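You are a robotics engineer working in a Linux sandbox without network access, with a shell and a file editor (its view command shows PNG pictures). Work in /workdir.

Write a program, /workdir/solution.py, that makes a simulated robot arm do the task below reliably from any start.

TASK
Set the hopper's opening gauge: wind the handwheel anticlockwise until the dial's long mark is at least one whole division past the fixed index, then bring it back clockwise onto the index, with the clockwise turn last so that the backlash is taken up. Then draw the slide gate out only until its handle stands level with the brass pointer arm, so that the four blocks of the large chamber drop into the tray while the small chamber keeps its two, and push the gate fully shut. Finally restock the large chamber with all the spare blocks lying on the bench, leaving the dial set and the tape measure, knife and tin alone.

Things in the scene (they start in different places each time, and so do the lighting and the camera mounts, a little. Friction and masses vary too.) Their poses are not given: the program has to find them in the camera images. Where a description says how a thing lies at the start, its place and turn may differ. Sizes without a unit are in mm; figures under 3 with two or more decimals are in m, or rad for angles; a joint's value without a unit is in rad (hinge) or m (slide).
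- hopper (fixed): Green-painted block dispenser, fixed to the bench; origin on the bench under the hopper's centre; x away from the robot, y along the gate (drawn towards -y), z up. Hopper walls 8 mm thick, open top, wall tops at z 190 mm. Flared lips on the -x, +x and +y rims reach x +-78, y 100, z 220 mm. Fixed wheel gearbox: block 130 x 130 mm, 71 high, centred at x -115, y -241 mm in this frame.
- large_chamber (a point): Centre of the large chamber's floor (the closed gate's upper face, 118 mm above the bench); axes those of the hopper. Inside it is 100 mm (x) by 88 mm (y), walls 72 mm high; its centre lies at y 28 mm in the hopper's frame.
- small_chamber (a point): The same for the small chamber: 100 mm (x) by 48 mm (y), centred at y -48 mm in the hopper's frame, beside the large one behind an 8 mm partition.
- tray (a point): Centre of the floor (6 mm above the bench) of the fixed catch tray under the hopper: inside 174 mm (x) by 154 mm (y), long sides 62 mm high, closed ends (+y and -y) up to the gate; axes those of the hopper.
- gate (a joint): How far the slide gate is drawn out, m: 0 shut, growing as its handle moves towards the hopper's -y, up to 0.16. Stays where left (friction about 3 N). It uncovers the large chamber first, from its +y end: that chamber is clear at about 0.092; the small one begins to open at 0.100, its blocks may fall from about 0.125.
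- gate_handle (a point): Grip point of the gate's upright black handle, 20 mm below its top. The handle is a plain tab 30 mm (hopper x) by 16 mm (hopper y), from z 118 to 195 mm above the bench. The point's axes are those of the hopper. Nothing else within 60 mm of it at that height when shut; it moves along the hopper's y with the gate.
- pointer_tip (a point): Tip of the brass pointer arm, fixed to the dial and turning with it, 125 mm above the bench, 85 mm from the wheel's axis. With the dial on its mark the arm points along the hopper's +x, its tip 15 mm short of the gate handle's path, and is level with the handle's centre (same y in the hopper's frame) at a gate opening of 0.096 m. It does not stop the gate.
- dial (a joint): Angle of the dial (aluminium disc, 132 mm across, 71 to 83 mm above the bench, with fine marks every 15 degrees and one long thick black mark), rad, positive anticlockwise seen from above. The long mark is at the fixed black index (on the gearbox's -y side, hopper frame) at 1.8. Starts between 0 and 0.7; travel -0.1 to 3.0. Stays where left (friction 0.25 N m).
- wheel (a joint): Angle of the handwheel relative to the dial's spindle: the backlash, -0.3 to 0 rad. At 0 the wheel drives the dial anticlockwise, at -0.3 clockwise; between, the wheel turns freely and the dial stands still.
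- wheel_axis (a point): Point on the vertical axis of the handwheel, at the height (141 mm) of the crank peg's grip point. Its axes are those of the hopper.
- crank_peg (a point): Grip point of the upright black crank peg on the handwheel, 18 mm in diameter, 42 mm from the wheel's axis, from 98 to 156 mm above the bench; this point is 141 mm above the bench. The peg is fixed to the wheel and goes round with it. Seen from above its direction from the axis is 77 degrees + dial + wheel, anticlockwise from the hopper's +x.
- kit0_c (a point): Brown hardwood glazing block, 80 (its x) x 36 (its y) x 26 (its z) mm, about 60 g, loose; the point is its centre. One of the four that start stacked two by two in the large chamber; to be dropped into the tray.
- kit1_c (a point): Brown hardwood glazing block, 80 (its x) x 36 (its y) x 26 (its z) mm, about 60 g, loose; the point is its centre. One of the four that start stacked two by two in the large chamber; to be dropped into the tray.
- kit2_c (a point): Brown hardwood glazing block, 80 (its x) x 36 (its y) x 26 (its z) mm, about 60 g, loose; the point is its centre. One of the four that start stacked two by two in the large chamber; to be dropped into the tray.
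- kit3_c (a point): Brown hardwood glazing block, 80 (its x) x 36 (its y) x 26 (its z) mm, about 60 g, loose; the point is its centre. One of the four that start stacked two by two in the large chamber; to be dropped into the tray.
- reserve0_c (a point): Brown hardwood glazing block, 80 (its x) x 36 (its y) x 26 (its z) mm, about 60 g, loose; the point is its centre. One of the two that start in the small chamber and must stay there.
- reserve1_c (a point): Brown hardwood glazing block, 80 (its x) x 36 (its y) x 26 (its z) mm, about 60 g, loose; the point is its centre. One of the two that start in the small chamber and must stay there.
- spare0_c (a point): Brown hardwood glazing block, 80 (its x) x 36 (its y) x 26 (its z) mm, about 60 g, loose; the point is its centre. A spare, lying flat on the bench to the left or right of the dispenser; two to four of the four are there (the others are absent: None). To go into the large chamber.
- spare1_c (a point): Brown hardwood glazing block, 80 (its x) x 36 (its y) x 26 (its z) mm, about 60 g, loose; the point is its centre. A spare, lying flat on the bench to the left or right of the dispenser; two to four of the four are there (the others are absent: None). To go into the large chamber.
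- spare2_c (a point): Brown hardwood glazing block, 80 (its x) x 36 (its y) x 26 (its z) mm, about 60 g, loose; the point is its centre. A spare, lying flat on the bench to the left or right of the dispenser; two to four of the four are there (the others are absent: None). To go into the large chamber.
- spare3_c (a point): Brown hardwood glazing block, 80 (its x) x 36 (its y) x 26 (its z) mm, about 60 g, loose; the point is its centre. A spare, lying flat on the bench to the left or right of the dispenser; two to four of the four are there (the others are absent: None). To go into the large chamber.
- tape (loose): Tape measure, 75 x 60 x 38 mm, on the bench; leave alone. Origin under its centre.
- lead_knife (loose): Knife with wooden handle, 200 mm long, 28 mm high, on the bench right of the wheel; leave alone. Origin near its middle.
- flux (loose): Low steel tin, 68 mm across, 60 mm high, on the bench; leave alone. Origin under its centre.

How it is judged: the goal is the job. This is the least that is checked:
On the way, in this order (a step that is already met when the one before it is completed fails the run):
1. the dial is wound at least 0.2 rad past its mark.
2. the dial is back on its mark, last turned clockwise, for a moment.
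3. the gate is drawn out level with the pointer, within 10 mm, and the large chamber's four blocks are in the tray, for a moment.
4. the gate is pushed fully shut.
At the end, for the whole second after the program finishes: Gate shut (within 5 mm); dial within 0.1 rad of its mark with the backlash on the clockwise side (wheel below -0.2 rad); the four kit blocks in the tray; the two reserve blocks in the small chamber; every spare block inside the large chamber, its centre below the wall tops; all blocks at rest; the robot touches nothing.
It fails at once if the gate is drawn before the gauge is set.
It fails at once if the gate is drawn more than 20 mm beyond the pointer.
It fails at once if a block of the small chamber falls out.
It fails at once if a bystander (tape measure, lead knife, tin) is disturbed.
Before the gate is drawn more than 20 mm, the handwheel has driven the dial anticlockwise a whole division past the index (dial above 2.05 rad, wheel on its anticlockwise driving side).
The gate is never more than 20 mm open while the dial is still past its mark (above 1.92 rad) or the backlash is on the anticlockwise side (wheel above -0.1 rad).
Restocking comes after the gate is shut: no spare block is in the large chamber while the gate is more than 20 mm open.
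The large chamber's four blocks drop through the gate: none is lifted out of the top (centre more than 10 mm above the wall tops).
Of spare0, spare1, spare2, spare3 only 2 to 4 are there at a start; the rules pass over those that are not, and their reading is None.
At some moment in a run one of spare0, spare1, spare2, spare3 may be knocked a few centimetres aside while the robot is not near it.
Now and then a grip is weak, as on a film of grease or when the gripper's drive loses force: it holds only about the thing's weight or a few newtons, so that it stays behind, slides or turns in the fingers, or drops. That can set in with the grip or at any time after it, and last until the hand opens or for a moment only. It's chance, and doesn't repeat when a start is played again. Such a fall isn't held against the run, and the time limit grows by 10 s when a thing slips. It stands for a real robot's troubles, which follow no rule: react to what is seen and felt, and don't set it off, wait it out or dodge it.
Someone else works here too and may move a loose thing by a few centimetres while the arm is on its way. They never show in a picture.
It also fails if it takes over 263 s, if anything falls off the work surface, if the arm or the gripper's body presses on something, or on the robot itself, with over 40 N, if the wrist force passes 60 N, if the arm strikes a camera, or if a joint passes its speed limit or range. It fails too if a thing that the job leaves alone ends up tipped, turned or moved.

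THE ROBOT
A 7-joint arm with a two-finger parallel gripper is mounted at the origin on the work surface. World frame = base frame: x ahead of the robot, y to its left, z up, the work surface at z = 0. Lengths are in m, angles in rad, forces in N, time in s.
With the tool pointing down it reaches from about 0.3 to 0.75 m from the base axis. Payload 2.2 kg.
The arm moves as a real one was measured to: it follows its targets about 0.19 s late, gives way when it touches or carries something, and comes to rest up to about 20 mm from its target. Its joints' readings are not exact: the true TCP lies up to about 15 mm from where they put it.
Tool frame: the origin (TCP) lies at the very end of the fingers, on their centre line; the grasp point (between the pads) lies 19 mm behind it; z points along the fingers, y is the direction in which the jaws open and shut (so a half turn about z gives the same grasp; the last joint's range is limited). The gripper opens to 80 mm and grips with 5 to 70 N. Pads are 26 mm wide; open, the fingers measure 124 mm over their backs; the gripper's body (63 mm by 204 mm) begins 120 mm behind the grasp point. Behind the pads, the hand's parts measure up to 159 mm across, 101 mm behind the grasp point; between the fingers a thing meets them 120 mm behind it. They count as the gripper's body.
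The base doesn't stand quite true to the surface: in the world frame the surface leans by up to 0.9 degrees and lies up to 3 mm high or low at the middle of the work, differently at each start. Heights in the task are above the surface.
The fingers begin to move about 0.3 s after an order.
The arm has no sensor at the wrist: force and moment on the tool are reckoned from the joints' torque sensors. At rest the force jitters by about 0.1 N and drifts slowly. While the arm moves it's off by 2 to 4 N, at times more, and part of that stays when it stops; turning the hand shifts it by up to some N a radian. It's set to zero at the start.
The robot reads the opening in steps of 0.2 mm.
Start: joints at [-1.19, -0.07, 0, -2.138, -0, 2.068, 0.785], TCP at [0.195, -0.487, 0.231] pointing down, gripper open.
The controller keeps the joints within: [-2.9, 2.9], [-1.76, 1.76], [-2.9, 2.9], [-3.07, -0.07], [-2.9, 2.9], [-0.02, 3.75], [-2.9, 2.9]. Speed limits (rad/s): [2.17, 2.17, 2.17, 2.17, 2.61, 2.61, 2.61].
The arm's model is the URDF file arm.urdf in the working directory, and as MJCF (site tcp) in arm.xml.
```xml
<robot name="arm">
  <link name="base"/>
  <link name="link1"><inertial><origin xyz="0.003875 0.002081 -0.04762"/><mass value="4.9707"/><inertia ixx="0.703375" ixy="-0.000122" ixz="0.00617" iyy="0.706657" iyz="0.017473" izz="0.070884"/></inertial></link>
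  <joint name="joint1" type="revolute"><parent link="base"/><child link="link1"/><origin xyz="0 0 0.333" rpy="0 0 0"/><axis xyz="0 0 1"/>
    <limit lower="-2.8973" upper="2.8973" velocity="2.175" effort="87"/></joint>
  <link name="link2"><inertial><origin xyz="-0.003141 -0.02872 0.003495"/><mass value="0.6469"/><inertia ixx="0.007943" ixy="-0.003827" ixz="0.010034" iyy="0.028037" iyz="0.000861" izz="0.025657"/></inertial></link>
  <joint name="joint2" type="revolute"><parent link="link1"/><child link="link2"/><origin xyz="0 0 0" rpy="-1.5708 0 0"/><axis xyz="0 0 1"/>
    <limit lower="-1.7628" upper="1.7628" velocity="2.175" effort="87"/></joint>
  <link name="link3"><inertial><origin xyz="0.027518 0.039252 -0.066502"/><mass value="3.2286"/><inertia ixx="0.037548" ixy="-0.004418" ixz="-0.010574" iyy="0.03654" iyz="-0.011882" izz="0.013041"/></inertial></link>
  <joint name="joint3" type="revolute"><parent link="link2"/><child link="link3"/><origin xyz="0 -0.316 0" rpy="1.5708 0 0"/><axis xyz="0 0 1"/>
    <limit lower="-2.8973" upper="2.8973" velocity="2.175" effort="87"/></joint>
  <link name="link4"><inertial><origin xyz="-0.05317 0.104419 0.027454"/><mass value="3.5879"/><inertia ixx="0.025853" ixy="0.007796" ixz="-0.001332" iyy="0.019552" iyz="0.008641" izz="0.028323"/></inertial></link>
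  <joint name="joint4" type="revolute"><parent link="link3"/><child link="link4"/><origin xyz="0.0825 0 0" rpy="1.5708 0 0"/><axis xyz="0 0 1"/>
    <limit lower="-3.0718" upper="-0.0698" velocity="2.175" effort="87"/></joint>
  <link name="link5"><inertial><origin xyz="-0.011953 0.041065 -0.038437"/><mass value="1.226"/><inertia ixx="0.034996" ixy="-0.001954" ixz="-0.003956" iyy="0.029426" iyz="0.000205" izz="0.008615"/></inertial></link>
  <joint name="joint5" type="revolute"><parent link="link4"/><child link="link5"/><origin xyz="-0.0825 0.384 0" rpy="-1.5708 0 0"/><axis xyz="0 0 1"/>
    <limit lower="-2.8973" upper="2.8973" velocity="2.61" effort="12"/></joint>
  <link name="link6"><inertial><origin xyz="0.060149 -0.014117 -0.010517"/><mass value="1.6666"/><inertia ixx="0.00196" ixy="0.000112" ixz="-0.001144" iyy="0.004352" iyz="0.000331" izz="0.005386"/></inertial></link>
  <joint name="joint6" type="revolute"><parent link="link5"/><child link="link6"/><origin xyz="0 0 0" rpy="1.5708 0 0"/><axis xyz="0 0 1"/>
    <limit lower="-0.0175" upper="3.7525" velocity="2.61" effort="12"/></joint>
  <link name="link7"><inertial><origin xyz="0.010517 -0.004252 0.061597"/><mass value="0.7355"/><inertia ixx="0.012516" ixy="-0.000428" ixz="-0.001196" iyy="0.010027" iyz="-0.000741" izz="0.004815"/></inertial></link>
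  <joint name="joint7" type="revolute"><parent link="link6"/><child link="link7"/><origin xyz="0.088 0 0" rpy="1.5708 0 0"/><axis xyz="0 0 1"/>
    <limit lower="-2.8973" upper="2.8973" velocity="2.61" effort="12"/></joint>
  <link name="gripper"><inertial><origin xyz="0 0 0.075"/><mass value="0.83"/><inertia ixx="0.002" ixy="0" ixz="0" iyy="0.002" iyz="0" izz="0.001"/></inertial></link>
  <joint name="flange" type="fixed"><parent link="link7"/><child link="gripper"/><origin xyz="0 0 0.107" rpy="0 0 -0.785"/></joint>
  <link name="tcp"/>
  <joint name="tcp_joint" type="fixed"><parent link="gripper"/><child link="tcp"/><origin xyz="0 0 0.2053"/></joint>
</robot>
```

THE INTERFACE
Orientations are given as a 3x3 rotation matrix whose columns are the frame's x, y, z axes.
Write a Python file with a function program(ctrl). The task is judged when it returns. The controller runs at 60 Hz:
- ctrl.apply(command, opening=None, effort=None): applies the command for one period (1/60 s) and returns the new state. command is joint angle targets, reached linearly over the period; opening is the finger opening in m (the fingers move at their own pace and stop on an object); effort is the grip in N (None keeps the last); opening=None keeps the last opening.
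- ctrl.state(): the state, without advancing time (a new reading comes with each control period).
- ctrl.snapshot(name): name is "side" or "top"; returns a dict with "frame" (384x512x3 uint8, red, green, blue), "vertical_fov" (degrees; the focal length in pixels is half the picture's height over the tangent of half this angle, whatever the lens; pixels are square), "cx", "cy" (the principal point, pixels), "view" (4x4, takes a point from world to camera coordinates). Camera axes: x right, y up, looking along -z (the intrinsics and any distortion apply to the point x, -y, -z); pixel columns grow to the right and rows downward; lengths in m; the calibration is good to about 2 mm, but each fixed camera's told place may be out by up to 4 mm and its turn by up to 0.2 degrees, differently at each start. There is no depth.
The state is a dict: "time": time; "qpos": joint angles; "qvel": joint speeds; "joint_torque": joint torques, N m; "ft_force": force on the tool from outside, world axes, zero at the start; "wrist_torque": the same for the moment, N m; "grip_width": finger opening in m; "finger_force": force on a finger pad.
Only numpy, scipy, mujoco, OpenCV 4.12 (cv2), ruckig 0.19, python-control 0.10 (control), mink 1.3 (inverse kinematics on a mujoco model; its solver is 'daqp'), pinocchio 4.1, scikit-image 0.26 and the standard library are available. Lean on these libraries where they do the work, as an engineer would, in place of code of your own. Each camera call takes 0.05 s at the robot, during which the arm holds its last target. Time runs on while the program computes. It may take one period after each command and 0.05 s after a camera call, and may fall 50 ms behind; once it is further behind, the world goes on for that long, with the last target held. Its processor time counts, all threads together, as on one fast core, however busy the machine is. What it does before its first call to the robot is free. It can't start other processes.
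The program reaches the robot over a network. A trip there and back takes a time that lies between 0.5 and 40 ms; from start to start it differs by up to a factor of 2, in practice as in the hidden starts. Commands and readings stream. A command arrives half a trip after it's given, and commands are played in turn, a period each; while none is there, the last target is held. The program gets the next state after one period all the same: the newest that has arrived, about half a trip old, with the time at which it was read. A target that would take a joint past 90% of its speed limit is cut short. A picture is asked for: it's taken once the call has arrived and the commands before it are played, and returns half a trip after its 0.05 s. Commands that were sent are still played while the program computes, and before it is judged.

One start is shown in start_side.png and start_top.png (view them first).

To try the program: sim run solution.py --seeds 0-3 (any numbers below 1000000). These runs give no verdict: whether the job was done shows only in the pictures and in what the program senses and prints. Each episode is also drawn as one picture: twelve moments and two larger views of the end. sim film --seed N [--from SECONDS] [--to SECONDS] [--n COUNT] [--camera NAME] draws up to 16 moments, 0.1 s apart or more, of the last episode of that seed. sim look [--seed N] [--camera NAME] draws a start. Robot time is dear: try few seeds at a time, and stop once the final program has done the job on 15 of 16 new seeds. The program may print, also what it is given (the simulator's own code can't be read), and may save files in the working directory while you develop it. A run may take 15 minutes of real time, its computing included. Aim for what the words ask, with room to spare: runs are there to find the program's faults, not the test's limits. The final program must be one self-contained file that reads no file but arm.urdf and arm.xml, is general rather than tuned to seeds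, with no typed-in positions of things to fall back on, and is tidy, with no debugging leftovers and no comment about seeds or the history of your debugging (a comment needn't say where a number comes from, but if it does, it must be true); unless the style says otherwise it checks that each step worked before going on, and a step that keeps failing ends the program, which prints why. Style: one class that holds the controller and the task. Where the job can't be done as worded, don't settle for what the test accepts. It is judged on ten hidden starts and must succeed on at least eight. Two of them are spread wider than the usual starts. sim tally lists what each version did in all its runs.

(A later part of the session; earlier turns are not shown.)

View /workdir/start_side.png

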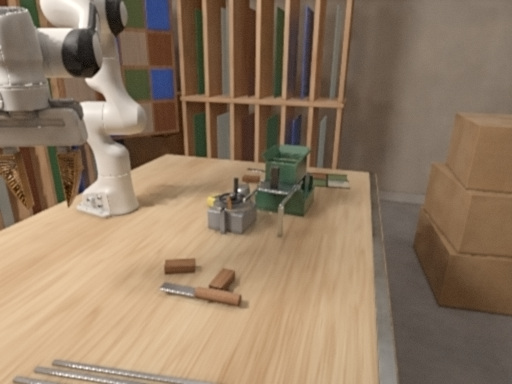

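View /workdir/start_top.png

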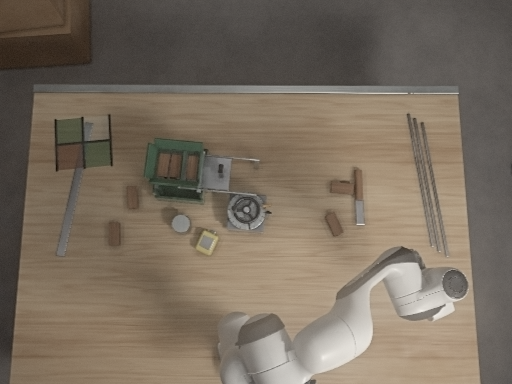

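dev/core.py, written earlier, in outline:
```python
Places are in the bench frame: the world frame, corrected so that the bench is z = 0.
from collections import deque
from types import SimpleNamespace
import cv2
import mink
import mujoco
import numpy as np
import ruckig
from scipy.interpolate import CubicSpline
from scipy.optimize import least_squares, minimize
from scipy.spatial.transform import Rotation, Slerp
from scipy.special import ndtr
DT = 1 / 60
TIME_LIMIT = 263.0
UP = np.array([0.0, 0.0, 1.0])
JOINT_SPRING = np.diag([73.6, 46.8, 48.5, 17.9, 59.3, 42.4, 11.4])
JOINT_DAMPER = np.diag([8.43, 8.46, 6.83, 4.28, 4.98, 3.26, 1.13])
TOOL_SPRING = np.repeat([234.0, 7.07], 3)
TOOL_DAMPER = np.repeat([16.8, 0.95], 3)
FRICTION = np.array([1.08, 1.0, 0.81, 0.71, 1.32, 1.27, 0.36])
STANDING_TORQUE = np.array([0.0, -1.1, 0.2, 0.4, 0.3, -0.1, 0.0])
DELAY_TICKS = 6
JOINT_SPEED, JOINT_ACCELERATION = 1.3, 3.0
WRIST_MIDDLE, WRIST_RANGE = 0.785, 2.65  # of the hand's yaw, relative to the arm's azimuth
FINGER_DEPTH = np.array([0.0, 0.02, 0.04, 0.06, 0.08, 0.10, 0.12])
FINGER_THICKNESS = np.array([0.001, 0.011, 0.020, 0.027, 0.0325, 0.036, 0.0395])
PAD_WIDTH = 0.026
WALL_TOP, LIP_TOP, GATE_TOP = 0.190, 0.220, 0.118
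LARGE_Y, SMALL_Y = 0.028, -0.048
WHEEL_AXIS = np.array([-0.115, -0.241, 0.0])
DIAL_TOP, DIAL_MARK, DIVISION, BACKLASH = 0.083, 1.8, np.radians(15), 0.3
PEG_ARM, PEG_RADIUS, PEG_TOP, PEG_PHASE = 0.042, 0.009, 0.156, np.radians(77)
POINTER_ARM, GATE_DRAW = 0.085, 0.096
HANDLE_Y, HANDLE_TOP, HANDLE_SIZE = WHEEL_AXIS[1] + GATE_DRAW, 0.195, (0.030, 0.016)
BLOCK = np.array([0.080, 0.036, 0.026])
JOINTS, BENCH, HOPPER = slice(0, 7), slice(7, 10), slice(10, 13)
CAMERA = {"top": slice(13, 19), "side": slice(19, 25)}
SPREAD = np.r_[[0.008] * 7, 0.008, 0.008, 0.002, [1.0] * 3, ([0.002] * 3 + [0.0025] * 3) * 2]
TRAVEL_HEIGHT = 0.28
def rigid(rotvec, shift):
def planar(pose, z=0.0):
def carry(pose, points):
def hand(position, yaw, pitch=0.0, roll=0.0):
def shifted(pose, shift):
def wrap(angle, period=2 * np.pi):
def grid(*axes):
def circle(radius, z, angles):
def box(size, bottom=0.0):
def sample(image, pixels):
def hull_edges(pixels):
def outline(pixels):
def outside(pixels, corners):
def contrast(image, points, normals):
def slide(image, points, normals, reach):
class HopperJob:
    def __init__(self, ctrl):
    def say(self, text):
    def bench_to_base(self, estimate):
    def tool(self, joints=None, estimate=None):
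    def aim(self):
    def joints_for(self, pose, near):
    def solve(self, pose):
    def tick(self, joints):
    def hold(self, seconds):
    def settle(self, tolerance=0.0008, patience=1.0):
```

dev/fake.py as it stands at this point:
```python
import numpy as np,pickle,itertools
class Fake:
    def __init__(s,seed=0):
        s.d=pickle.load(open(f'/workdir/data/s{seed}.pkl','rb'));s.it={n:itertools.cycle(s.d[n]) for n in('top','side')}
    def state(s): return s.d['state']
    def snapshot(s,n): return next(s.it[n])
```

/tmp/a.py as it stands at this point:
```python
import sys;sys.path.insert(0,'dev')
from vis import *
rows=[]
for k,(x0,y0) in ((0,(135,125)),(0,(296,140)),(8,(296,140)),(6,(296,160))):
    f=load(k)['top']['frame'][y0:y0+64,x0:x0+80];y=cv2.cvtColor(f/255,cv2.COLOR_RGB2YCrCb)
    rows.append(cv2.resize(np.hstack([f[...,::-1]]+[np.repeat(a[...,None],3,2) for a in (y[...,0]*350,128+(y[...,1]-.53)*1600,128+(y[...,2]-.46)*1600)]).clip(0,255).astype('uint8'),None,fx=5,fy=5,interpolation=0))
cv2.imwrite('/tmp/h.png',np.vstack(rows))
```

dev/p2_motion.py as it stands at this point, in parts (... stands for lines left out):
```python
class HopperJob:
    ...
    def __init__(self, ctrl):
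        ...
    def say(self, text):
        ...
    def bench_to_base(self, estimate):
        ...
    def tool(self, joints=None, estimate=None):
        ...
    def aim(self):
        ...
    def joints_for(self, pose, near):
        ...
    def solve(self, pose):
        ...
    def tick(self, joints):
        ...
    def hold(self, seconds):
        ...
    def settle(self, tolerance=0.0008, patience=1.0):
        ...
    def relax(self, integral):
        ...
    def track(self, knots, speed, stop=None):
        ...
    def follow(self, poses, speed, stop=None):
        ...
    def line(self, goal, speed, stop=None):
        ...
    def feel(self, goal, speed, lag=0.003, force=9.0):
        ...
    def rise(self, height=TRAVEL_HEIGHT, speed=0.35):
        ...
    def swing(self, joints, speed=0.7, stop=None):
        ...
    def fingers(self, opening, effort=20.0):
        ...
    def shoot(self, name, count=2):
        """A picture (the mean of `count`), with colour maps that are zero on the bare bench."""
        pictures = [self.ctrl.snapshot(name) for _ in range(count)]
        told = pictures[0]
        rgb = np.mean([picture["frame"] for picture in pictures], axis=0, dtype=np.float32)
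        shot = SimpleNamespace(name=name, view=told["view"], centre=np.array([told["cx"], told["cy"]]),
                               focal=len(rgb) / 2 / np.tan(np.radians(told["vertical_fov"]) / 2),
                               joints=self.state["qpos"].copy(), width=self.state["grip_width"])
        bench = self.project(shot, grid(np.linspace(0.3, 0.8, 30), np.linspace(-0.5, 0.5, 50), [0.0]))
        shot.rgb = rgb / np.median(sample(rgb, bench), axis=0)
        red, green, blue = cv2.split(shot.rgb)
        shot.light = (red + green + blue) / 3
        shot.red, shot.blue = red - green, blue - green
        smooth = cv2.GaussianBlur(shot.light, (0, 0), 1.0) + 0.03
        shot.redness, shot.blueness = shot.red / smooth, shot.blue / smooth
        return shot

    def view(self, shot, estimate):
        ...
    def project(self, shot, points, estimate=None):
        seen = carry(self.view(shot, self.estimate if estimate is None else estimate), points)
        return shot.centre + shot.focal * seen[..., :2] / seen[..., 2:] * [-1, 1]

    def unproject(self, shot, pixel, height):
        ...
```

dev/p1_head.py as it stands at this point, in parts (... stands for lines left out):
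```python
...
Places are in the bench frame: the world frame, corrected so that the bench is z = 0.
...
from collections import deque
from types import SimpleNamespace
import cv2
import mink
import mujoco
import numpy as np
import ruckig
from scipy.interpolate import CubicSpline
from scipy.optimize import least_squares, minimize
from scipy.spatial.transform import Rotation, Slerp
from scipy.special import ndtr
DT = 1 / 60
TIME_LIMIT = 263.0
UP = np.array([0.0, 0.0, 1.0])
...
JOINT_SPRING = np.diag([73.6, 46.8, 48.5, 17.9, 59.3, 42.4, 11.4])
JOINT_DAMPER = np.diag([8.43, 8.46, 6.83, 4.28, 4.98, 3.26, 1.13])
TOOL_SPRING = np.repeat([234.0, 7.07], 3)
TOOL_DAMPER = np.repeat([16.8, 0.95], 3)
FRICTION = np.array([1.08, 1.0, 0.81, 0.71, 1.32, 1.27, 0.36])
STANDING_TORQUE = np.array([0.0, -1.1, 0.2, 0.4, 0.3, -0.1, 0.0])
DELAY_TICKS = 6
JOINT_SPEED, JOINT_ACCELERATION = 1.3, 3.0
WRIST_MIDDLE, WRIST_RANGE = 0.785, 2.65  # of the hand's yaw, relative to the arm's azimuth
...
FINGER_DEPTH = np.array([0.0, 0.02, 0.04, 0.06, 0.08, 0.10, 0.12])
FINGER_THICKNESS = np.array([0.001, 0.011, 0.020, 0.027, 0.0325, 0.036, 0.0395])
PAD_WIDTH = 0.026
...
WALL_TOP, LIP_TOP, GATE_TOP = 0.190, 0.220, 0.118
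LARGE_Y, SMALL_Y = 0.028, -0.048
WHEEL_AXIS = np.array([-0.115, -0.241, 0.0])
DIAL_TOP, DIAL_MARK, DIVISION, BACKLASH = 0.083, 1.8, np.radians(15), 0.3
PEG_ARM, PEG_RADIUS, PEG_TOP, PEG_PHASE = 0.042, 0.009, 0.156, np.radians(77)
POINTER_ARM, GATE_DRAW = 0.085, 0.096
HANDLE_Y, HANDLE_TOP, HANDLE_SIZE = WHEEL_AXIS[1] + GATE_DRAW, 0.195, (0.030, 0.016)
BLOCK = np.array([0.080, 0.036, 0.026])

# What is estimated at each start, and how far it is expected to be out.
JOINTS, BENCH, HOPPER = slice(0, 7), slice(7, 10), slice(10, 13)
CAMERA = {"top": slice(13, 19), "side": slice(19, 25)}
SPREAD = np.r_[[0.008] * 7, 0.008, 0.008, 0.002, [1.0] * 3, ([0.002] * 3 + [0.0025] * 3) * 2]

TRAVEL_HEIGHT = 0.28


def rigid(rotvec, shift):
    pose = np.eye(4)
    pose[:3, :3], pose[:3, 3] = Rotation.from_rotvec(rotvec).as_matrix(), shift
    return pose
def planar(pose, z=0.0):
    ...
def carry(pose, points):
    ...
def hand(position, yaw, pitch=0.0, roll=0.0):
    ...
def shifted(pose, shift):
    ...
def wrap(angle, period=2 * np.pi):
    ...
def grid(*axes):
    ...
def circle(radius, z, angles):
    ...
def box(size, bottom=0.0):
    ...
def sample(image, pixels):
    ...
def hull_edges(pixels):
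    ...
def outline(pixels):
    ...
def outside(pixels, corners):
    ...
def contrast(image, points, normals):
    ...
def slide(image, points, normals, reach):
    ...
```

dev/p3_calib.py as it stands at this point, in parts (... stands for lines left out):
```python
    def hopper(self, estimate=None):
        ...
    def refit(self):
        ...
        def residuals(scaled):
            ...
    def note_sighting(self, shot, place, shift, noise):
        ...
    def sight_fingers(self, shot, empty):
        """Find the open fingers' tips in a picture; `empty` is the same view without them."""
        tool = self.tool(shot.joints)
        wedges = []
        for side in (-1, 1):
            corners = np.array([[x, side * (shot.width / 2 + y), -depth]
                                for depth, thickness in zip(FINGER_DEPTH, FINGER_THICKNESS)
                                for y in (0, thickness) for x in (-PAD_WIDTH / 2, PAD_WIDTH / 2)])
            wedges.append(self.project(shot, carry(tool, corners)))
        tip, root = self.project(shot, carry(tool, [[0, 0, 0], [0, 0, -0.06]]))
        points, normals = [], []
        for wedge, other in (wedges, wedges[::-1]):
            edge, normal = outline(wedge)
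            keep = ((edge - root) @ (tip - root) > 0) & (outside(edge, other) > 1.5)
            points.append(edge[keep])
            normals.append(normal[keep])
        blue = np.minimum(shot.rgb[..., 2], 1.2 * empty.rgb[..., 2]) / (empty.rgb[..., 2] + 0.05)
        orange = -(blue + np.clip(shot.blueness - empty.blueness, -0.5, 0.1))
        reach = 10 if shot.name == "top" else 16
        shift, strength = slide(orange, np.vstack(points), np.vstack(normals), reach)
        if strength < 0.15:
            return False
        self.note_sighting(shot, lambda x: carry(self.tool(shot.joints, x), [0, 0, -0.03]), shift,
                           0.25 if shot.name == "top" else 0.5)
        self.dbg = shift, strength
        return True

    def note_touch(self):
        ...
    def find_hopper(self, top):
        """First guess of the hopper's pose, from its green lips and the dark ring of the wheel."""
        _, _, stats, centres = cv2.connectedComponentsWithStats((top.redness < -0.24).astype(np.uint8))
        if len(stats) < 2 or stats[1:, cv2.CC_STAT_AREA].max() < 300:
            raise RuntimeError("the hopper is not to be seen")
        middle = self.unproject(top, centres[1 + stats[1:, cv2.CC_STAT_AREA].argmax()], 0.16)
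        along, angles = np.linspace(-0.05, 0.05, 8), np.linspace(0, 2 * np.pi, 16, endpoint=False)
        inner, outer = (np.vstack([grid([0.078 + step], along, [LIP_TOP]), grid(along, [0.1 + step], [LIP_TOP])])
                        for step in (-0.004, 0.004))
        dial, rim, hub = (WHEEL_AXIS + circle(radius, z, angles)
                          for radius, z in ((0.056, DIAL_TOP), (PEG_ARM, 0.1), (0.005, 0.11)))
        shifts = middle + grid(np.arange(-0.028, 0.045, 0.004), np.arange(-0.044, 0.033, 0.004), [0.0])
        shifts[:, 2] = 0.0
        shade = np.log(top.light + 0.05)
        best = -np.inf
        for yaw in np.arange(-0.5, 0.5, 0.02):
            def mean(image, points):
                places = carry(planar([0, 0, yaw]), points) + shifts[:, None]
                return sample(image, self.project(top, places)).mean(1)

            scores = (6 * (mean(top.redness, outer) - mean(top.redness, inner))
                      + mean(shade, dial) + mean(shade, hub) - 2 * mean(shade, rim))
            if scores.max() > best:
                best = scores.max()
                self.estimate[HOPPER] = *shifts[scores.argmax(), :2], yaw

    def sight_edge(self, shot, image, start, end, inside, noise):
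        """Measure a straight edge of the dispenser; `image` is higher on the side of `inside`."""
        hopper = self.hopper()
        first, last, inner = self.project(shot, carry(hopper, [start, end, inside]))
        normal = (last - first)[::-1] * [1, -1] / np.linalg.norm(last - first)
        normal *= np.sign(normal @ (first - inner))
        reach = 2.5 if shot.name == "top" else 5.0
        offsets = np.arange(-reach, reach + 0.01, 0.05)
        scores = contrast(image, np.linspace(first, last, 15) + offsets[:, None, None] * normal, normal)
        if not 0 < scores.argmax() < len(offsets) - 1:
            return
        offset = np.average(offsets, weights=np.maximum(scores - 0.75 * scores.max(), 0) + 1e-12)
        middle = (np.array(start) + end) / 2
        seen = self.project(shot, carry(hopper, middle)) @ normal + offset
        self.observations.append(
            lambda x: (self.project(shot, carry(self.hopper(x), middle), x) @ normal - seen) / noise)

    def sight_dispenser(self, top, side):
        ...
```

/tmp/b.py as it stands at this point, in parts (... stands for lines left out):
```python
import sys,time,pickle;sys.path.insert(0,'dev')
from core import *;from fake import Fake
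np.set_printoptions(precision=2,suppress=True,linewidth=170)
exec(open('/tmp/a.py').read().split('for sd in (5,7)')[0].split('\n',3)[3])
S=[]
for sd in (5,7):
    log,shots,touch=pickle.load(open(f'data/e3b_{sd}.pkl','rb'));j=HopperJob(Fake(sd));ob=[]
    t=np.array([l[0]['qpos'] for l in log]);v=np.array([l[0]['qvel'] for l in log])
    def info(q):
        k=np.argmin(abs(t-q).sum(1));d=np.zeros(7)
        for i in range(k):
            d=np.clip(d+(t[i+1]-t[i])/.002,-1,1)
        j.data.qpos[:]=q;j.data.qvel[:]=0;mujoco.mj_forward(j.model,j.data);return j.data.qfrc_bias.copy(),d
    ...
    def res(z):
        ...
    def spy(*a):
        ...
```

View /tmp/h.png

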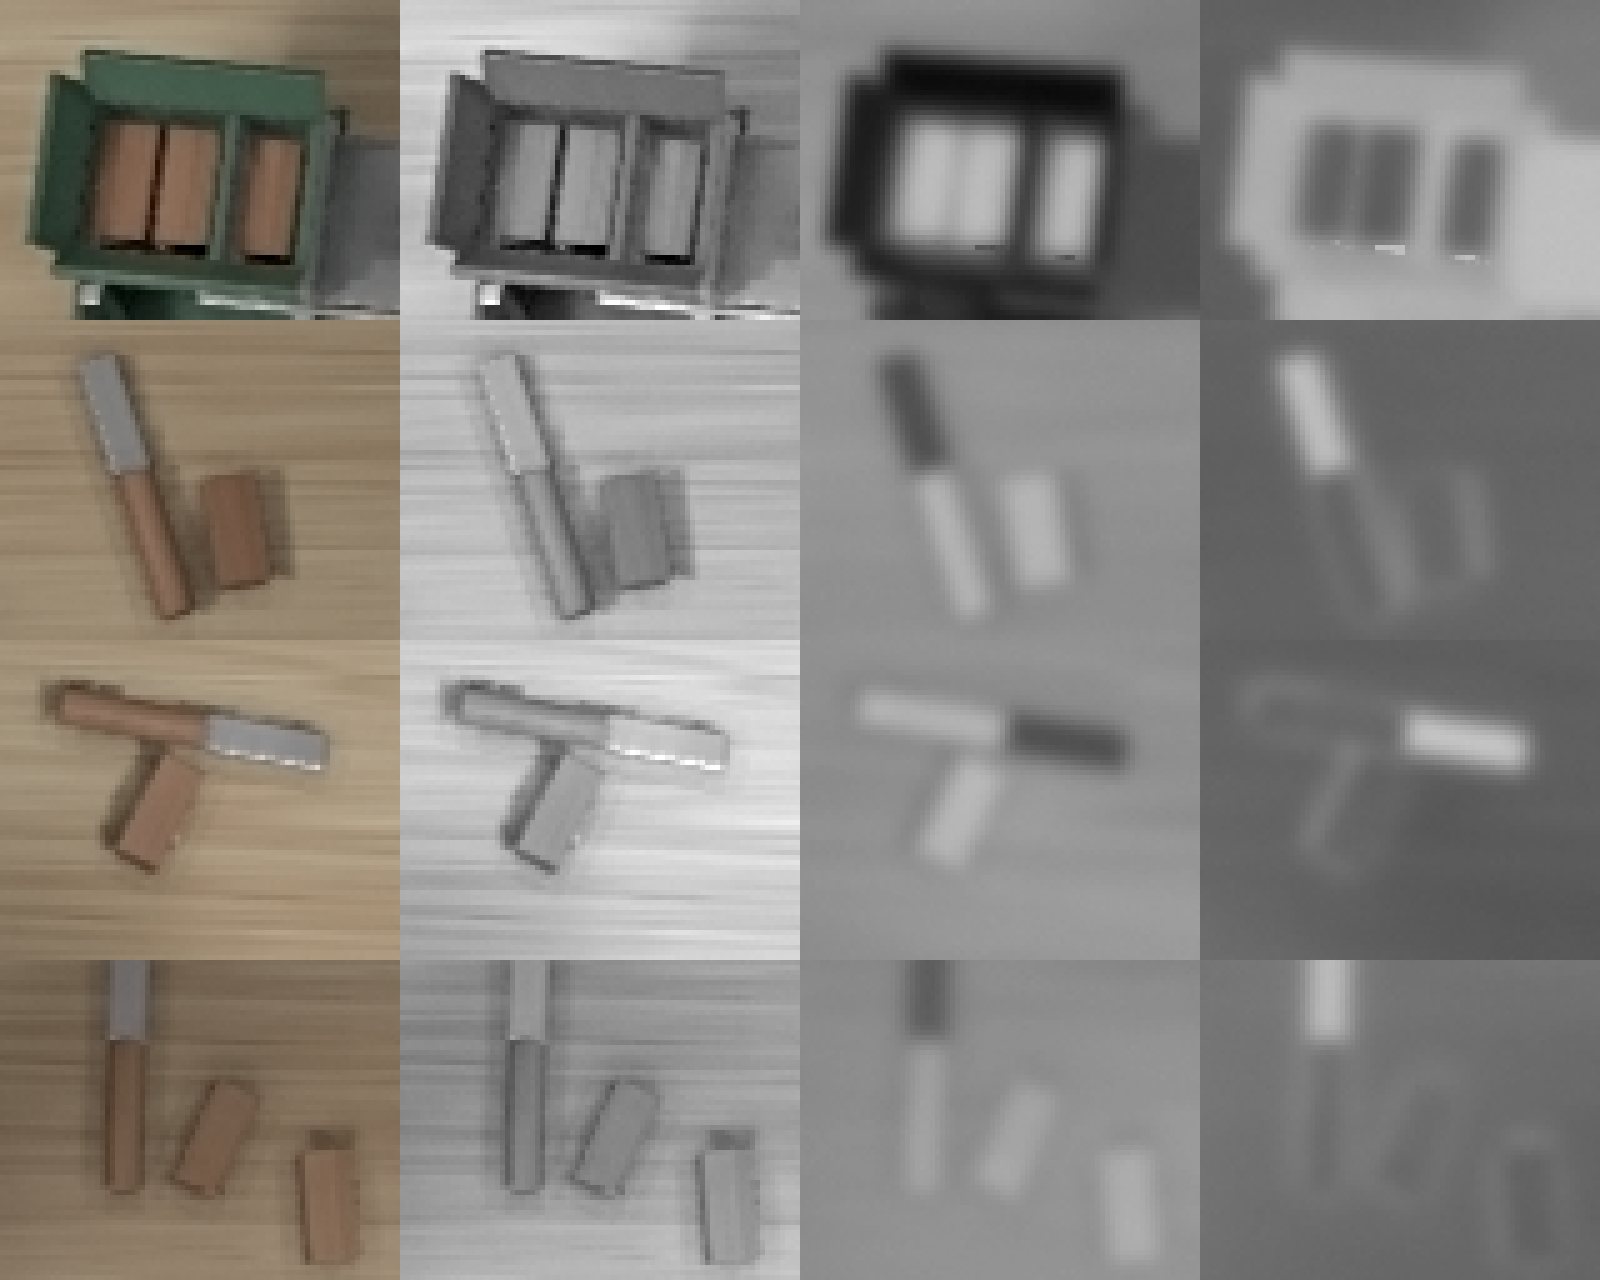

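```bash
cd /workdir; python - <<'E'
s=open('dev/p2_motion.py').read()
a=s.index('        shot.rgb = rgb / np');b=s.index('        return shot\n')
s=s[:a]+'''        # The cameras blur colour more than brightness: blur brightness to match before taking ratios.
        luma = cv2.cvtColor(rgb, cv2.COLOR_RGB2GRAY)
        soft = rgb + (cv2.GaussianBlur(luma, (0, 0), COLOUR_BLUR) - luma)[..., None]
        red, green, blue = cv2.split(soft / np.median(sample(soft, bench), axis=0))
        shot.light = luma / np.median(sample(luma, bench))
        shot.red, shot.blue = red - green, blue - green
        brightness = (red + green + blue) / 3 + 0.03
        shot.redness, shot.blueness = shot.red / brightness, shot.blue / brightness
'''+s[b:]
open('dev/p2_motion.py','w').write(s)
s=open('dev/p1_head.py').read()
s=s.replace("[0.008] * 7,","[0.012] * 7,").replace("TRAVEL_HEIGHT =","COLOUR_BLUR = 1.5  # pixels\nTRAVEL_HEIGHT =")
open('dev/p1_head.py','w').write(s)
s=open('dev/p3_calib.py').read()
a=s.index('        blue = np.minimum(');b=s.index('        reach = 10')
s=s[:a]+'''        orange = -(np.minimum(shot.light / (empty.light + 0.05), 1.2)
                   + 1.5 * np.clip(shot.blueness - empty.blueness, -0.5, 0.1))
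'''+s[b:]
a=s.index('            scores = (6 *');b=s.index('            if scores.max() > best')
s=s[:a]+'''            scores = (2 * (mean(green, inner) - mean(green, outer)) + mean(shade, plate) - mean(shade, handle)
                      + mean(shade, dial) + mean(shade, hub) - 2 * mean(shade, rim))
'''+s[b:]
s=s.replace("        shade = np.log(top.light + 0.05)\n","""        handle = grid([-0.01, 0.0, 0.01], HANDLE_Y + np.array([-0.004, 0.004]), [HANDLE_TOP])
        plate = grid([-0.01, 0.0, 0.01], HANDLE_Y + np.array([-0.013, 0.013]), [HANDLE_TOP])
        shade, green = np.log(top.light + 0.05), np.clip(-top.redness, 0.0, 0.3)
""")
a=s.index('    def sight_edge')
s=s[:a]+'''    def sight_edge(self, top, image, start, end, inside):
        """Measure a straight edge of the dispenser; `image` is higher on the side of `inside`."""
        hopper = self.hopper()
        first, last, inner = self.project(top, carry(hopper, [start, end, inside]))
        normal = (last - first)[::-1] * [1, -1] / np.linalg.norm(last - first)
        normal *= np.sign(normal @ (first - inner))
        offsets = np.arange(-2.5, 2.51, 0.05)
        scores = contrast(image, np.linspace(first, last, 15) + offsets[:, None, None] * normal, normal)
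        if not 0 < scores.argmax() < len(offsets) - 1:
            return
        offset = np.average(offsets, weights=np.maximum(scores - 0.75 * scores.max(), 0) + 1e-12)
        middle = (np.array(start) + end) / 2
        seen = self.project(top, carry(hopper, middle)) @ normal + offset
        self.observations.append(
            lambda x: (self.project(top, carry(self.hopper(x), middle), x) @ normal - seen) / 0.3)

    def sight_dispenser(self, top):
        """Measure the edges of the lips and the gate's handle, and the wheel's hub and rim."""
        dark = -np.log(top.light + 0.2)
        for start, end in (((0.078, -0.07), (0.078, 0.0)), ((0.078, 0.0), (0.078, 0.07)),
                           ((-0.045, 0.1), (0.045, 0.1)), ((0.062, -0.08), (0.074, -0.08)), ((0.062, 0.08), (0.074, 0.08))):
            self.sight_edge(top, dark, (*start, LIP_TOP), (*end, LIP_TOP), (0, 0, LIP_TOP))
        handle = np.array([0, HANDLE_Y, HANDLE_TOP])
        for start, end in (((-0.01, 0.008), (0.01, 0.008)), ((-0.01, -0.008), (0.01, -0.008)),
                           ((0.015, -0.004), (0.015, 0.004))):
            self.sight_edge(top, dark, handle + (*start, 0), handle + (*end, 0), handle)
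        for start, end in (((-0.17, -0.176), (-0.08, -0.176)), ((-0.175, -0.306), (-0.14, -0.306))):
            self.sight_edge(top, top.blue, (*start,.071),(*end,.071), WHEEL_AXIS+UP*.071)
        angles = np.linspace(0, 2 * np.pi, 32, endpoint=False)
        for image, radius, z in ((top.light, 0.011, 0.11), (-top.light, 0.046, 0.098)):
            centre = WHEEL_AXIS + UP * z
            edge, normals = outline(self.project(top, carry(self.hopper(), centre + circle(radius, 0, angles))))
            shift, _ = slide(np.clip(image, -1.3, 1.3), edge, normals, 2)
            self.note_sighting(top, lambda x, centre=centre: carry(self.hopper(x), centre), shift, 0.3)
'''
open('dev/p3_calib.py','w').write(s)
E
cat dev/p1_head.py dev/p2_motion.py dev/p3_calib.py > dev/core.py; cat > /tmp/b.py <<'E'
import sys,time,pickle;sys.path.insert(0,'dev')
from core import *;from fake import Fake
np.set_printoptions(precision=2,suppress=True,linewidth=170)
R=[];A=[];PS=[]
for sd in range(20):
    j=HopperJob(Fake(sd));top=j.shoot('top',4);side=j.shoot('side',4);j.find_hopper(top);p0=j.estimate[HOPPER].copy()
    j.sight_dispenser(top);j.refit();j.observations=[];o=[];se=j.sight_edge
    def spy(*a):
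        n=len(j.observations);se(*a);o.append(j.observations[-1] if len(j.observations)>n else lambda x:np.nan)
    j.sight_edge=spy;j.sight_dispenser(top);j.refit();r=np.hstack([f(j.estimate)*.3 for f in o+j.observations[-2:]]);R.append(r);print(sd,(j.estimate[HOPPER]-p0)*1000,j.estimate[BENCH]*1000,r)
print(np.nanmedian(R,0));print(np.nanstd(R,0))
for sd in (5,7):
    log,shots,touch=pickle.load(open(f'data/e3b_{sd}.pkl','rb'));F=Fake(sd);j=HopperJob(F)
    def mk(d):
        base=F.d[d['name']][0];ref=np.median(sample(base['frame'].astype('float32'),j.project(SimpleNamespace(**d),grid(np.linspace(0.3, 0.8, 30), np.linspace(-0.5, 0.5, 50), [0.0]))),axis=0)
        F.snapshot=lambda n:dict(base,frame=d['rgb']*ref);j.state=dict(qpos=d['joints'],grip_width=d['width']);return j.shoot(d['name'])
    for i,s in enumerate(shots[1:]):
        n='top' if i>=2 else 'side';j.sight_fingers(mk(s[n]),mk(shots[0][n]));print(round(j.dbg[1],2),end=' ')
    for q in touch: j.state=dict(qpos=q);j.note_touch()
    j.refit();print(np.hstack([o(j.estimate) for o in j.observations]),j.estimate[:10]*1000)
E
python /tmp/b.py
```

```text
0 [-0.38  1.7   0.38] [ 3.23 -1.91 -1.95] [ 0.14  0.25  0.52 -0.23 -0.04  0.17  0.34 -0.05 -0.2   0.99  0.17  0.02 -0.53  0.32]
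1 [-10.84   2.37  41.99] [ 0.01 -0.96 -2.01] [ 0.13   nan  0.44  0.08  0.19  0.03  0.24  0.32  0.06  0.82  0.29 -0.05 -0.35  1.55]
2 [  6.7   -1.57 -32.99] [ 8.95  1.21 -1.41] [ 0.33  0.09  1.84  0.53  0.04  0.67  0.09 -0.39 -0.74  0.51  0.16  0.28 -1.05 -0.22]
3 [-0.8   1.44  9.32] [21.85 -6.43 -3.09] [ 0.71  0.34  1.88  0.06  0.49  0.26  0.3  -0.62 -0.16  1.16  0.5   0.39 -0.2  -0.01]
4 [  2.63  -2.66 -14.52] [ 2.52 -3.78 -1.31] [ 0.02  0.05  0.22  0.01  0.14 -0.06  0.3   0.08  0.75  0.97  0.02 -0.3  -0.08  0.6 ]
5 [  5.76   1.51 -15.8 ] [ 7.83 -3.42 -2.43] [ 0.22  0.31  1.84 -0.42 -0.08  0.02  0.17 -0.03 -0.29  1.04  0.26  0.06 -0.35  0.56]
6 [-19.93   8.62  74.1 ] [ 1.18 -1.15 -0.6 ] [-0.15  0.15  0.19 -0.23 -0.17 -0.04  0.17  0.11  0.23  0.38 -0.07 -0.09  0.01  0.19]
7 [2.49 1.8  1.46] [ 1.55 -3.33 -1.28] [  nan   nan  0.25  0.34  0.1   0.12 -0.06  0.36  0.07  0.91 -0.02  0.57 -0.22 -0.13]
8 [ 2.41 -0.98 -6.91] [ 1.14 -0.56 -1.09] [ 0.1   0.06  0.22  0.21  0.06  0.11 -0.   -0.06  0.23  0.63 -0.1  -0.    0.1   0.1 ]
9 [  3.56   0.76 -10.71] [ 4.87 -0.88 -2.35] [ 0.17  0.23  1.24  0.07  0.3  -0.03  0.32 -0.11 -0.29  0.87  0.19  0.03 -0.72  0.33]
10 [-3.63  2.31  5.46] [ 4.34 -1.87  0.4 ] [  nan  0.49 -1.35 -0.13   nan  0.86 -0.3  -2.28  0.22  0.06  0.55 -0.09  0.15  0.11]
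11 [  4.44  -2.87 -20.44] [ 6.06 -6.69 -1.55] [ 0.12 -0.1   0.34  0.11  0.14  0.02  0.36  0.29  0.43  0.75 -0.2  -0.22  0.09  1.38]
12 [-4.5   0.4  22.92] [-0.81 -1.84 -1.6 ] [ 0.17  0.1   0.05 -0.16  0.28  0.31  0.78  0.05  0.21  0.14 -0.07  0.13  0.53  0.23]
13 [-0.67  1.85  5.06] [ 6.56  0.93 -1.79] [ 0.27  0.04  1.89  0.22  0.07  0.16  0.12 -0.03 -0.33  0.62  0.09  0.04 -0.51  0.24]
14 [ 5.69 -0.6  -4.78] [ 4.78  0.27 -1.32] [ 0.32  0.04 -0.07 -0.04  0.76 -0.51  0.11 -0.3   0.59  1.18 -0.06  0.41 -0.06 -0.29]
15 [ 0.58  0.85 21.01] [ 8.37 -2.11 -2.53] [ 0.62  0.22  0.11  0.04  0.76  0.33  0.26 -0.36  0.31  1.32  0.    0.3   0.4   0.1 ]
16 [-1.83 -0.16 15.64] [-0.99 -0.56 -1.03] [ 0.09  0.06 -0.05  0.02  0.4   0.11  0.38 -0.02  0.3   0.21 -0.09 -0.02  0.21  0.18]
17 [-1.15  0.86  9.63] [ 1.99  3.73 -1.29] [  nan  0.57   nan -0.07  0.73  1.58  1.14 -0.35 -0.55 -1.07  0.82 -0.06  0.12  0.34]
18 [  4.43  -0.8  -15.39] [ 7.37 -7.03 -2.03] [ 0.14  0.28  0.33 -0.52 -0.1   0.03  0.07  0.07  0.06  0.67  0.07  0.11  0.07  0.51]
Traceback (most recent call last):
  File "/tmp/b.py", line 6, in <module>
    j=HopperJob(Fake(sd));top=j.shoot('top',4);side=j.shoot('side',4);j.find_hopper(top);p0=j.estimate[HOPPER].copy()
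                                                                      ~~~~~~~~~~~~~^^^^^
  File "/workdir/dev/core.py", line 442, in find_hopper
    raise RuntimeError("the hopper is not to be seen")
RuntimeError: the hopper is not to be seen
```

```bash
cd /workdir; cat > /tmp/a.py <<'E'
import sys,time,pickle;sys.path.insert(0,'dev')
from core import *;from fake import Fake
np.set_printoptions(precision=2,suppress=True,linewidth=170)
rough=np.load('data/rough.npy');T=[]
for sd in (1,2,3,10,17,19):
    F=Fake(sd);j=HopperJob(F);top=j.shoot('top',4);j.estimate[HOPPER]=rough[sd]
    print(sd,np.sort(top.redness.ravel())[[100,300,600,1000,2000]])
    j.sight_dispenser(top);j.refit()
    c=j.project(top,carry(j.hopper(),[-.04,-.1,.15]));k=6;A=np.array([[k,0,420-k*c[0]],[0,k,280-k*c[1]]])
    im=cv2.warpAffine(F.snapshot('top')['frame'][...,::-1].copy(),A,(840,560),flags=cv2.INTER_CUBIC);an=np.linspace(0,6.28,30)
    for P in [[(.078,-.08,.22),(.078,.08,.22)],[(-.058,.1,.22),(.058,.1,.22)],box((.03,.016,0),.195)+[0,HANDLE_Y,0],WHEEL_AXIS+circle(.046,.098,an),WHEEL_AXIS+circle(.066,.083,an),WHEEL_AXIS+box((.13,.13,0),.071),box((.1,.088,0),.19)+[0,.028,0]]:
        u=j.project(top,carry(j.hopper(),P))@A[:,:2].T+A[:,2];cv2.polylines(im,[cv2.convexHull(u.round().astype('int32'))],True,(0,0,255),1)
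    T.append(im)
cv2.imwrite('/tmp/h.png',np.vstack([np.hstack(T[i*2:i*2+2]) for i in range(3)]))
E
python /tmp/a.py
```

View /tmp/h.png

```text
1 [-0.4  -0.35 -0.32 -0.28 -0.17]
2 [-0.39 -0.37 -0.34 -0.28 -0.15]
3 [-0.39 -0.37 -0.34 -0.31 -0.15]
10 [-0.31 -0.28 -0.24 -0.2  -0.14]
17 [-0.29 -0.26 -0.24 -0.21 -0.13]
19 [-0.26 -0.25 -0.23 -0.19 -0.12]
```

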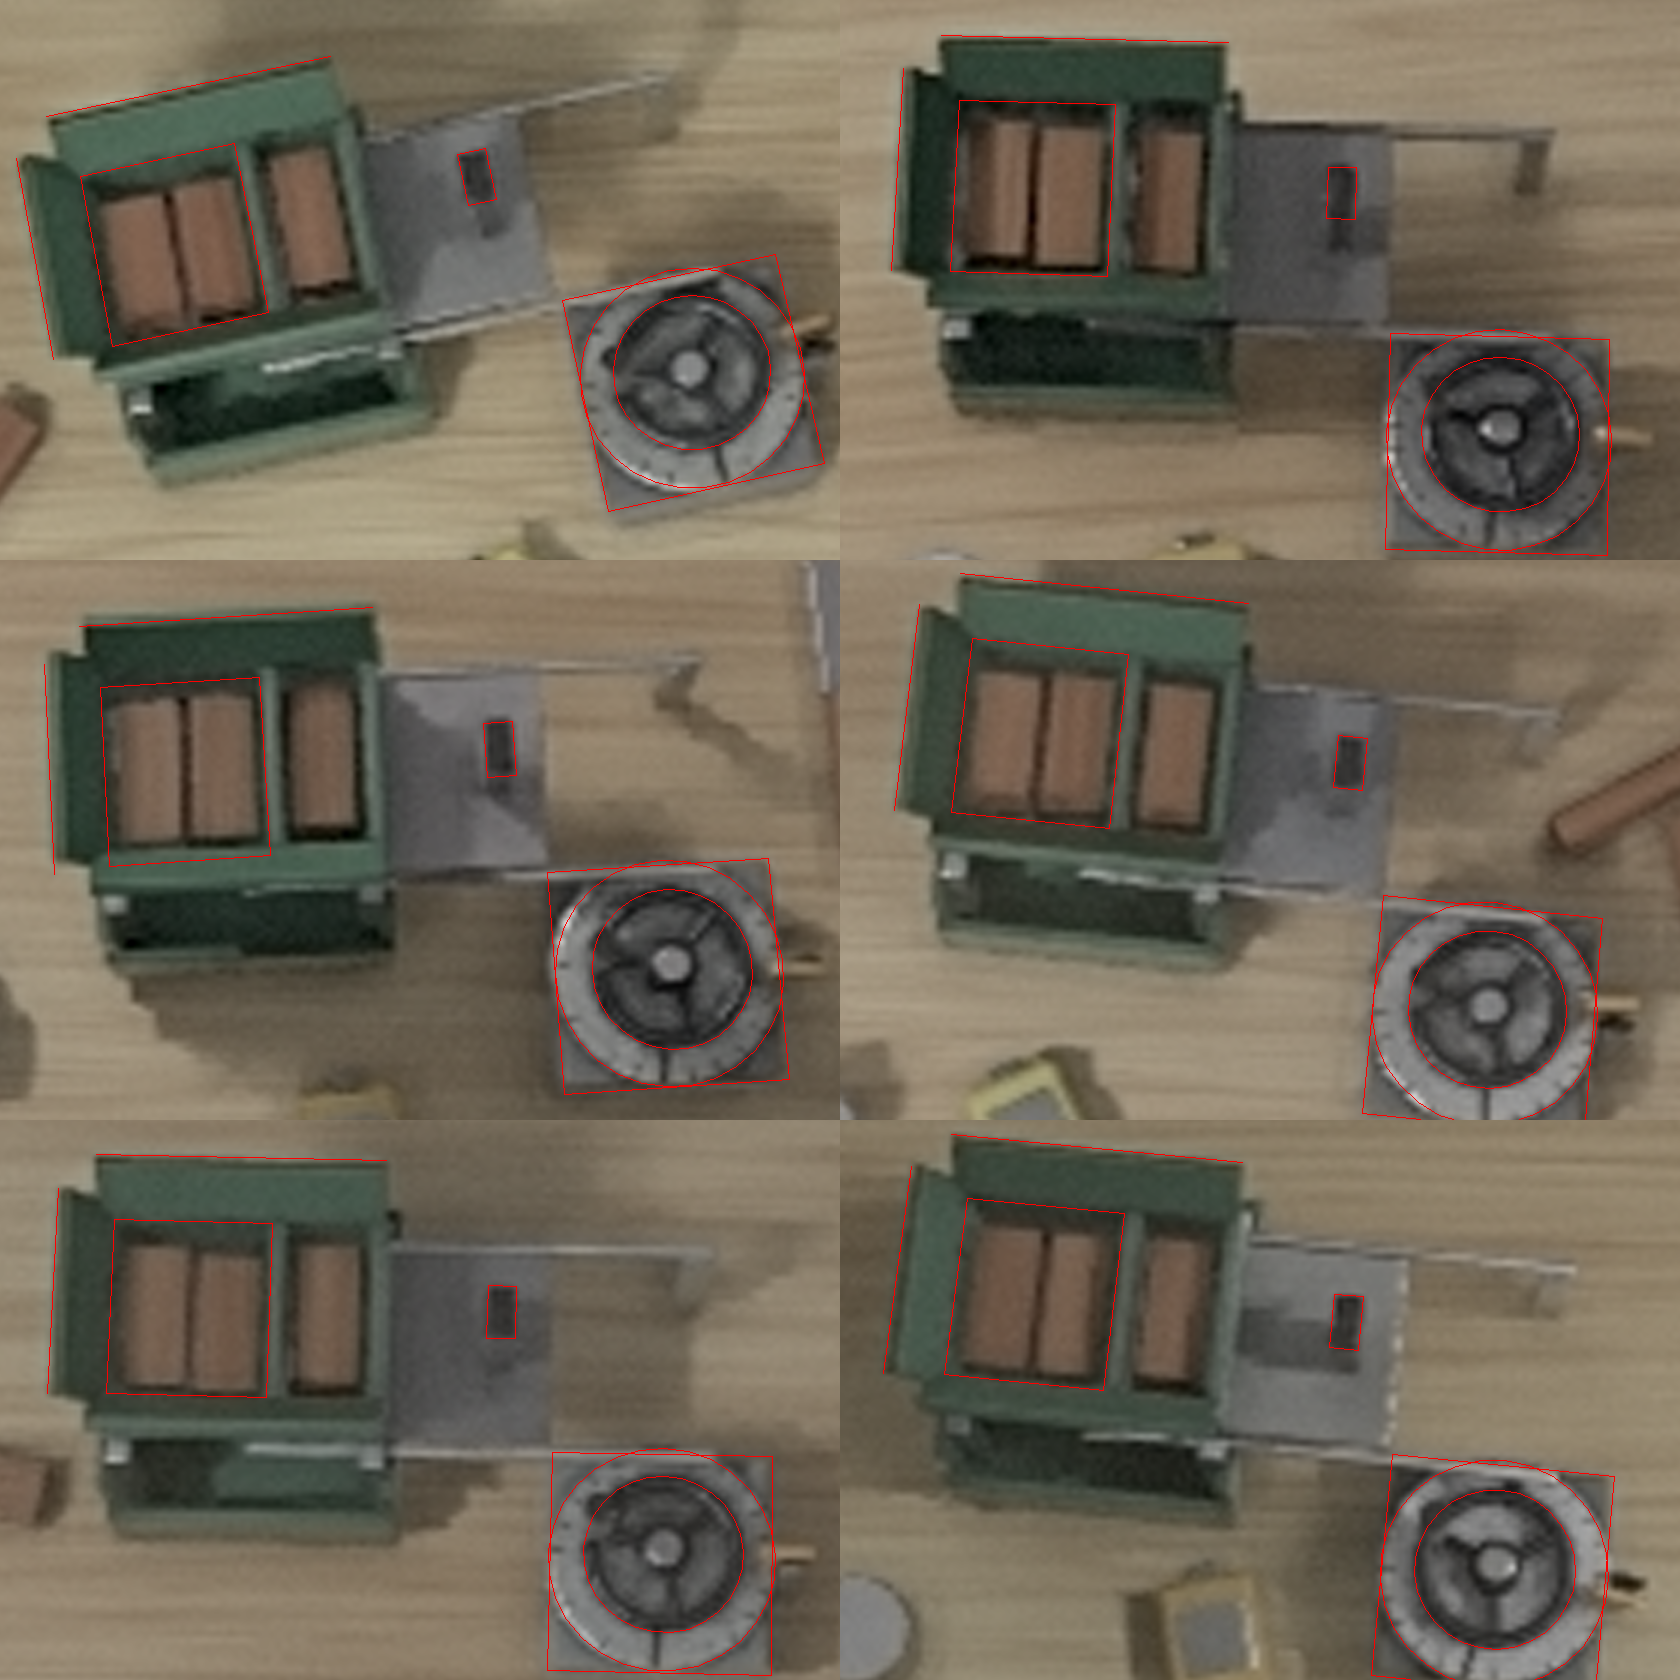

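```bash
cd /workdir; python - <<'E'
s=open('dev/p3_calib.py').read()
a=s.index('        _, _, stats, centres');b=s.index('        along, angles')
s=s[:a]+'''        places = grid(np.arange(0.3, 0.9, 0.005), np.arange(-0.3, 0.45, 0.005), [0.17])
        greenness = -sample(top.redness, self.project(top, places))
        paint = np.sort(greenness)[-200]
        if paint < 0.17:
            raise RuntimeError("the hopper is not to be seen")
        painted = places[greenness > 0.75 * paint]
        painted = painted[np.linalg.norm(painted - np.median(painted, axis=0), axis=1) < 0.17]
        middle = np.percentile(painted, [2, 98], axis=0).mean(0)
'''+s[b:]
s=s.replace("shifts = middle + grid(np.arange(-0.028, 0.045, 0.004), np.arange(-0.044, 0.033, 0.004), [0.0])","shifts = middle + grid(np.arange(-0.045, 0.06, 0.003), np.arange(-0.06, 0.045, 0.003), [0.0])")
s=s.replace("np.arange(-0.5, 0.5, 0.02)","np.arange(-0.45, 0.45, 0.015)").replace("np.clip(-top.redness, 0.0, 0.3)","-top.redness / paint").replace("(2 * (mean(green, inner) - mean(green, outer)) +","(2 * (mean(green, inner) - mean(green, outer)) +").replace("(-0.004, 0.004))\n        dial","(-0.007, 0.007))\n        dial")
s=s.replace("""                           ((-0.045, 0.1), (0.045, 0.1)), ((0.062, -0.08), (0.074, -0.08)), ((0.062, 0.08), (0.074, 0.08))):
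            self.sight_edge(top, dark,""","""                           ((-0.045, 0.1), (0.045, 0.1))):
            self.sight_edge(top, -top.red,""").replace("0.046, 0.098","0.047, 0.102")
s=s.replace("        best = -np.inf\n","        best = -np.inf;self.mid=middle\n")
open('dev/p3_calib.py','w').write(s)
E
cat dev/p1_head.py dev/p2_motion.py dev/p3_calib.py > dev/core.py; sed -i 's/print(sd,(j.est/print(sd,(j.mid-j.estimate[HOPPER])[:2]*1000,(j.est/' /tmp/b.py; time python /tmp/b.py
```

```text
0 [-12.24  13.07] [ 0.24  1.93 -1.94] [ 7.01 -1.47 -1.44] [ 0.3   0.24  0.16  0.54 -0.   -0.34 -0.16  1.12  0.11  0.1  -0.19  0.09]
1 [-10.06   6.7 ] [  1.06  -0.7  -11.65] [ 5.86  0.33 -1.91] [ 0.22  0.18  0.39  0.27  0.03 -0.04 -0.03  1.15  0.47 -0.17 -0.23  1.23]
2 [-10.39  11.98] [ 1.39  3.02 -1.81] [ 8.98 -2.47 -0.15] [ 0.4   0.08 -0.24  0.87 -0.11 -0.36 -0.6   0.45  0.07  0.32 -0.83 -0.18]
3 [-9.89 11.09] [ 3.89  0.91 -8.19] [ 7.1  -5.36 -0.7 ] [ 0.07  0.   -0.06  0.44  0.13  0.24  0.18  0.92  0.09  0.33 -0.21  0.03]
4 [-8.66 11.13] [-0.34  0.87  3.04] [ 6.62 -3.53 -1.72] [ 0.26  0.03  0.66 -0.02  0.23 -0.19  0.72  1.01  0.09 -0.22  0.09  0.38]
5 [-11.85  10.22] [  2.85   1.78 -10.95] [10.69 -2.91 -1.82] [ 0.41  0.24  0.21  0.43 -0.2  -0.25 -0.2   1.06  0.17  0.13 -0.03  0.23]
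6 [ 5.71 15.92] [-2.71  2.08  8.63] [ 6.18  0.42 -1.99] [ 0.37  0.21  0.51  0.1  -0.11 -0.36  0.08  0.62  0.15 -0.04  0.15  0.26]
7 [-12.84  16.1 ] [  3.84  -1.1  -10.17] [ 4.66 -3.72 -1.5 ] [-0.04  0.21  0.25  0.09 -0.05  0.19  0.04  0.94  0.    0.69 -0.1  -0.11]
8 [-9.69 11.  ] [0.69 1.   3.67] [ 3.75  0.2  -2.08] [ 0.44  0.13  0.84  0.06  0.04 -0.37  0.11  0.73  0.01  0.07  0.21  0.07]
9 [-7.87  9.43] [  1.87   2.57 -13.42] [ 8.1  -0.66 -1.03] [ 0.36  0.12  0.11  0.3  -0.01 -0.36 -0.15  0.86  0.14  0.13 -0.36  0.03]
10 [-8.15  6.82] [-0.85  2.18 -4.28] [ 7.87 -1.98 -1.22] [ 0.28  0.11  0.14  0.34  0.1  -0.31  0.48  1.27  0.21  0.1   0.01  0.  ]
11 [-9.7  11.41] [ 0.7   0.59 -2.87] [10.81 -7.3  -1.84] [ 0.16  0.02  0.7   0.06  0.29  0.08  0.4   0.79 -0.19 -0.22  0.31  1.38]
12 [-12.61  14.78] [  3.61  -2.78 -12.04] [-1.46 -0.96 -1.81] [ 0.2  -0.    1.08  0.32  0.77  0.04  0.2   0.15 -0.02  0.13  0.48  0.13]
13 [-10.74   8.34] [  1.74   0.66 -14.12] [ 8.78 -1.64 -0.59] [ 0.33  0.12 -0.12  0.48 -0.16 -0.26 -0.19  0.6   0.06  0.14 -0.24  0.04]
14 [-11.62  10.64] [  8.62  -1.64 -22.55] [ 2.09  0.8  -1.13] [-0.02 -0.12  0.67 -0.55  0.37  0.21  0.82  0.91 -0.31  0.38 -0.01 -0.22]
15 [ 7.94 12.26] [ 4.06 -0.26 -4.32] [ 5.48 -1.01 -1.93] [ 0.1   0.15  0.95  0.19  0.42 -0.06  0.36  1.24 -0.17  0.26  0.32 -0.04]
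16 [-12.74  12.67] [ 0.74 -0.67 -0.22] [ 1.86  0.63 -1.58] [ 0.14  0.09  0.89  0.1   0.39 -0.17  0.26  0.25 -0.    0.09  0.3  -0.01]
17 [-11.64  10.01] [  2.64   1.99 -10.86] [11.11 -2.07 -1.32] [ 0.21  0.23  0.07  0.65 -0.07 -0.11 -0.16  0.8   0.14  0.21 -0.16  0.11]
18 [-9.13 12.42] [0.13 2.58 6.81] [ 9.87 -6.11 -2.59] [ 0.49  0.25  0.89  0.22 -0.19 -0.22 -0.07  0.86  0.21  0.11  0.11  0.41]
19 [-8.97 11.48] [-0.03  0.52 10.1 ] [ 5.52 -4.58 -2.19] [ 0.14  0.15  1.06  0.21  0.27  0.    0.41  0.83 -0.09  0.11  0.51  0.21]
[ 0.24  0.12  0.45  0.25  0.03 -0.18  0.09  0.86  0.08  0.12  0.    0.08]
[0.15 0.1  0.41 0.29 0.24 0.2  0.33 0.29 0.17 0.21 0.31 0.4 ]
0.46 0.46 0.39 0.42 0.51 0.37 0.58 0.48 0.41 0.37 0.38 0.64 [ 0.02 -0.02  0.22  0.4  -1.41 -0.18  3.42  3.74  0.09 -0.48 -0.54 -0.17 -0.21 -0.97 -0.22  0.05  0.8  -0.66 -0.17  1.01  0.4  -1.58 -0.6   0.93 -0.2   0.06  0.1 ] [-5.8   0.95  9.67 -9.07 22.48 -2.21 -0.   12.59 -2.23 -0.15]
0.44 0.42 0.44 0.49 0.33 0.42 0.61 0.38 0.33 0.54 0.52 0.37 [ 0.11  0.47  0.2  -0.08  0.26 -0.98  1.97  3.16 -0.74  0.61 -0.61  0.13 -0.84 -0.29 -0.25 -0.12  0.44 -1.27 -0.07  1.03  0.51 -1.04 -0.37  0.05 -0.42  0.37  0.18] [ -4.88   1.69  12.31 -10.33  23.39  -1.7   -0.    12.05  -8.39   0.9 ]

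real	0m11.252s
user	0m11.670s
sys	0m0.272s
```

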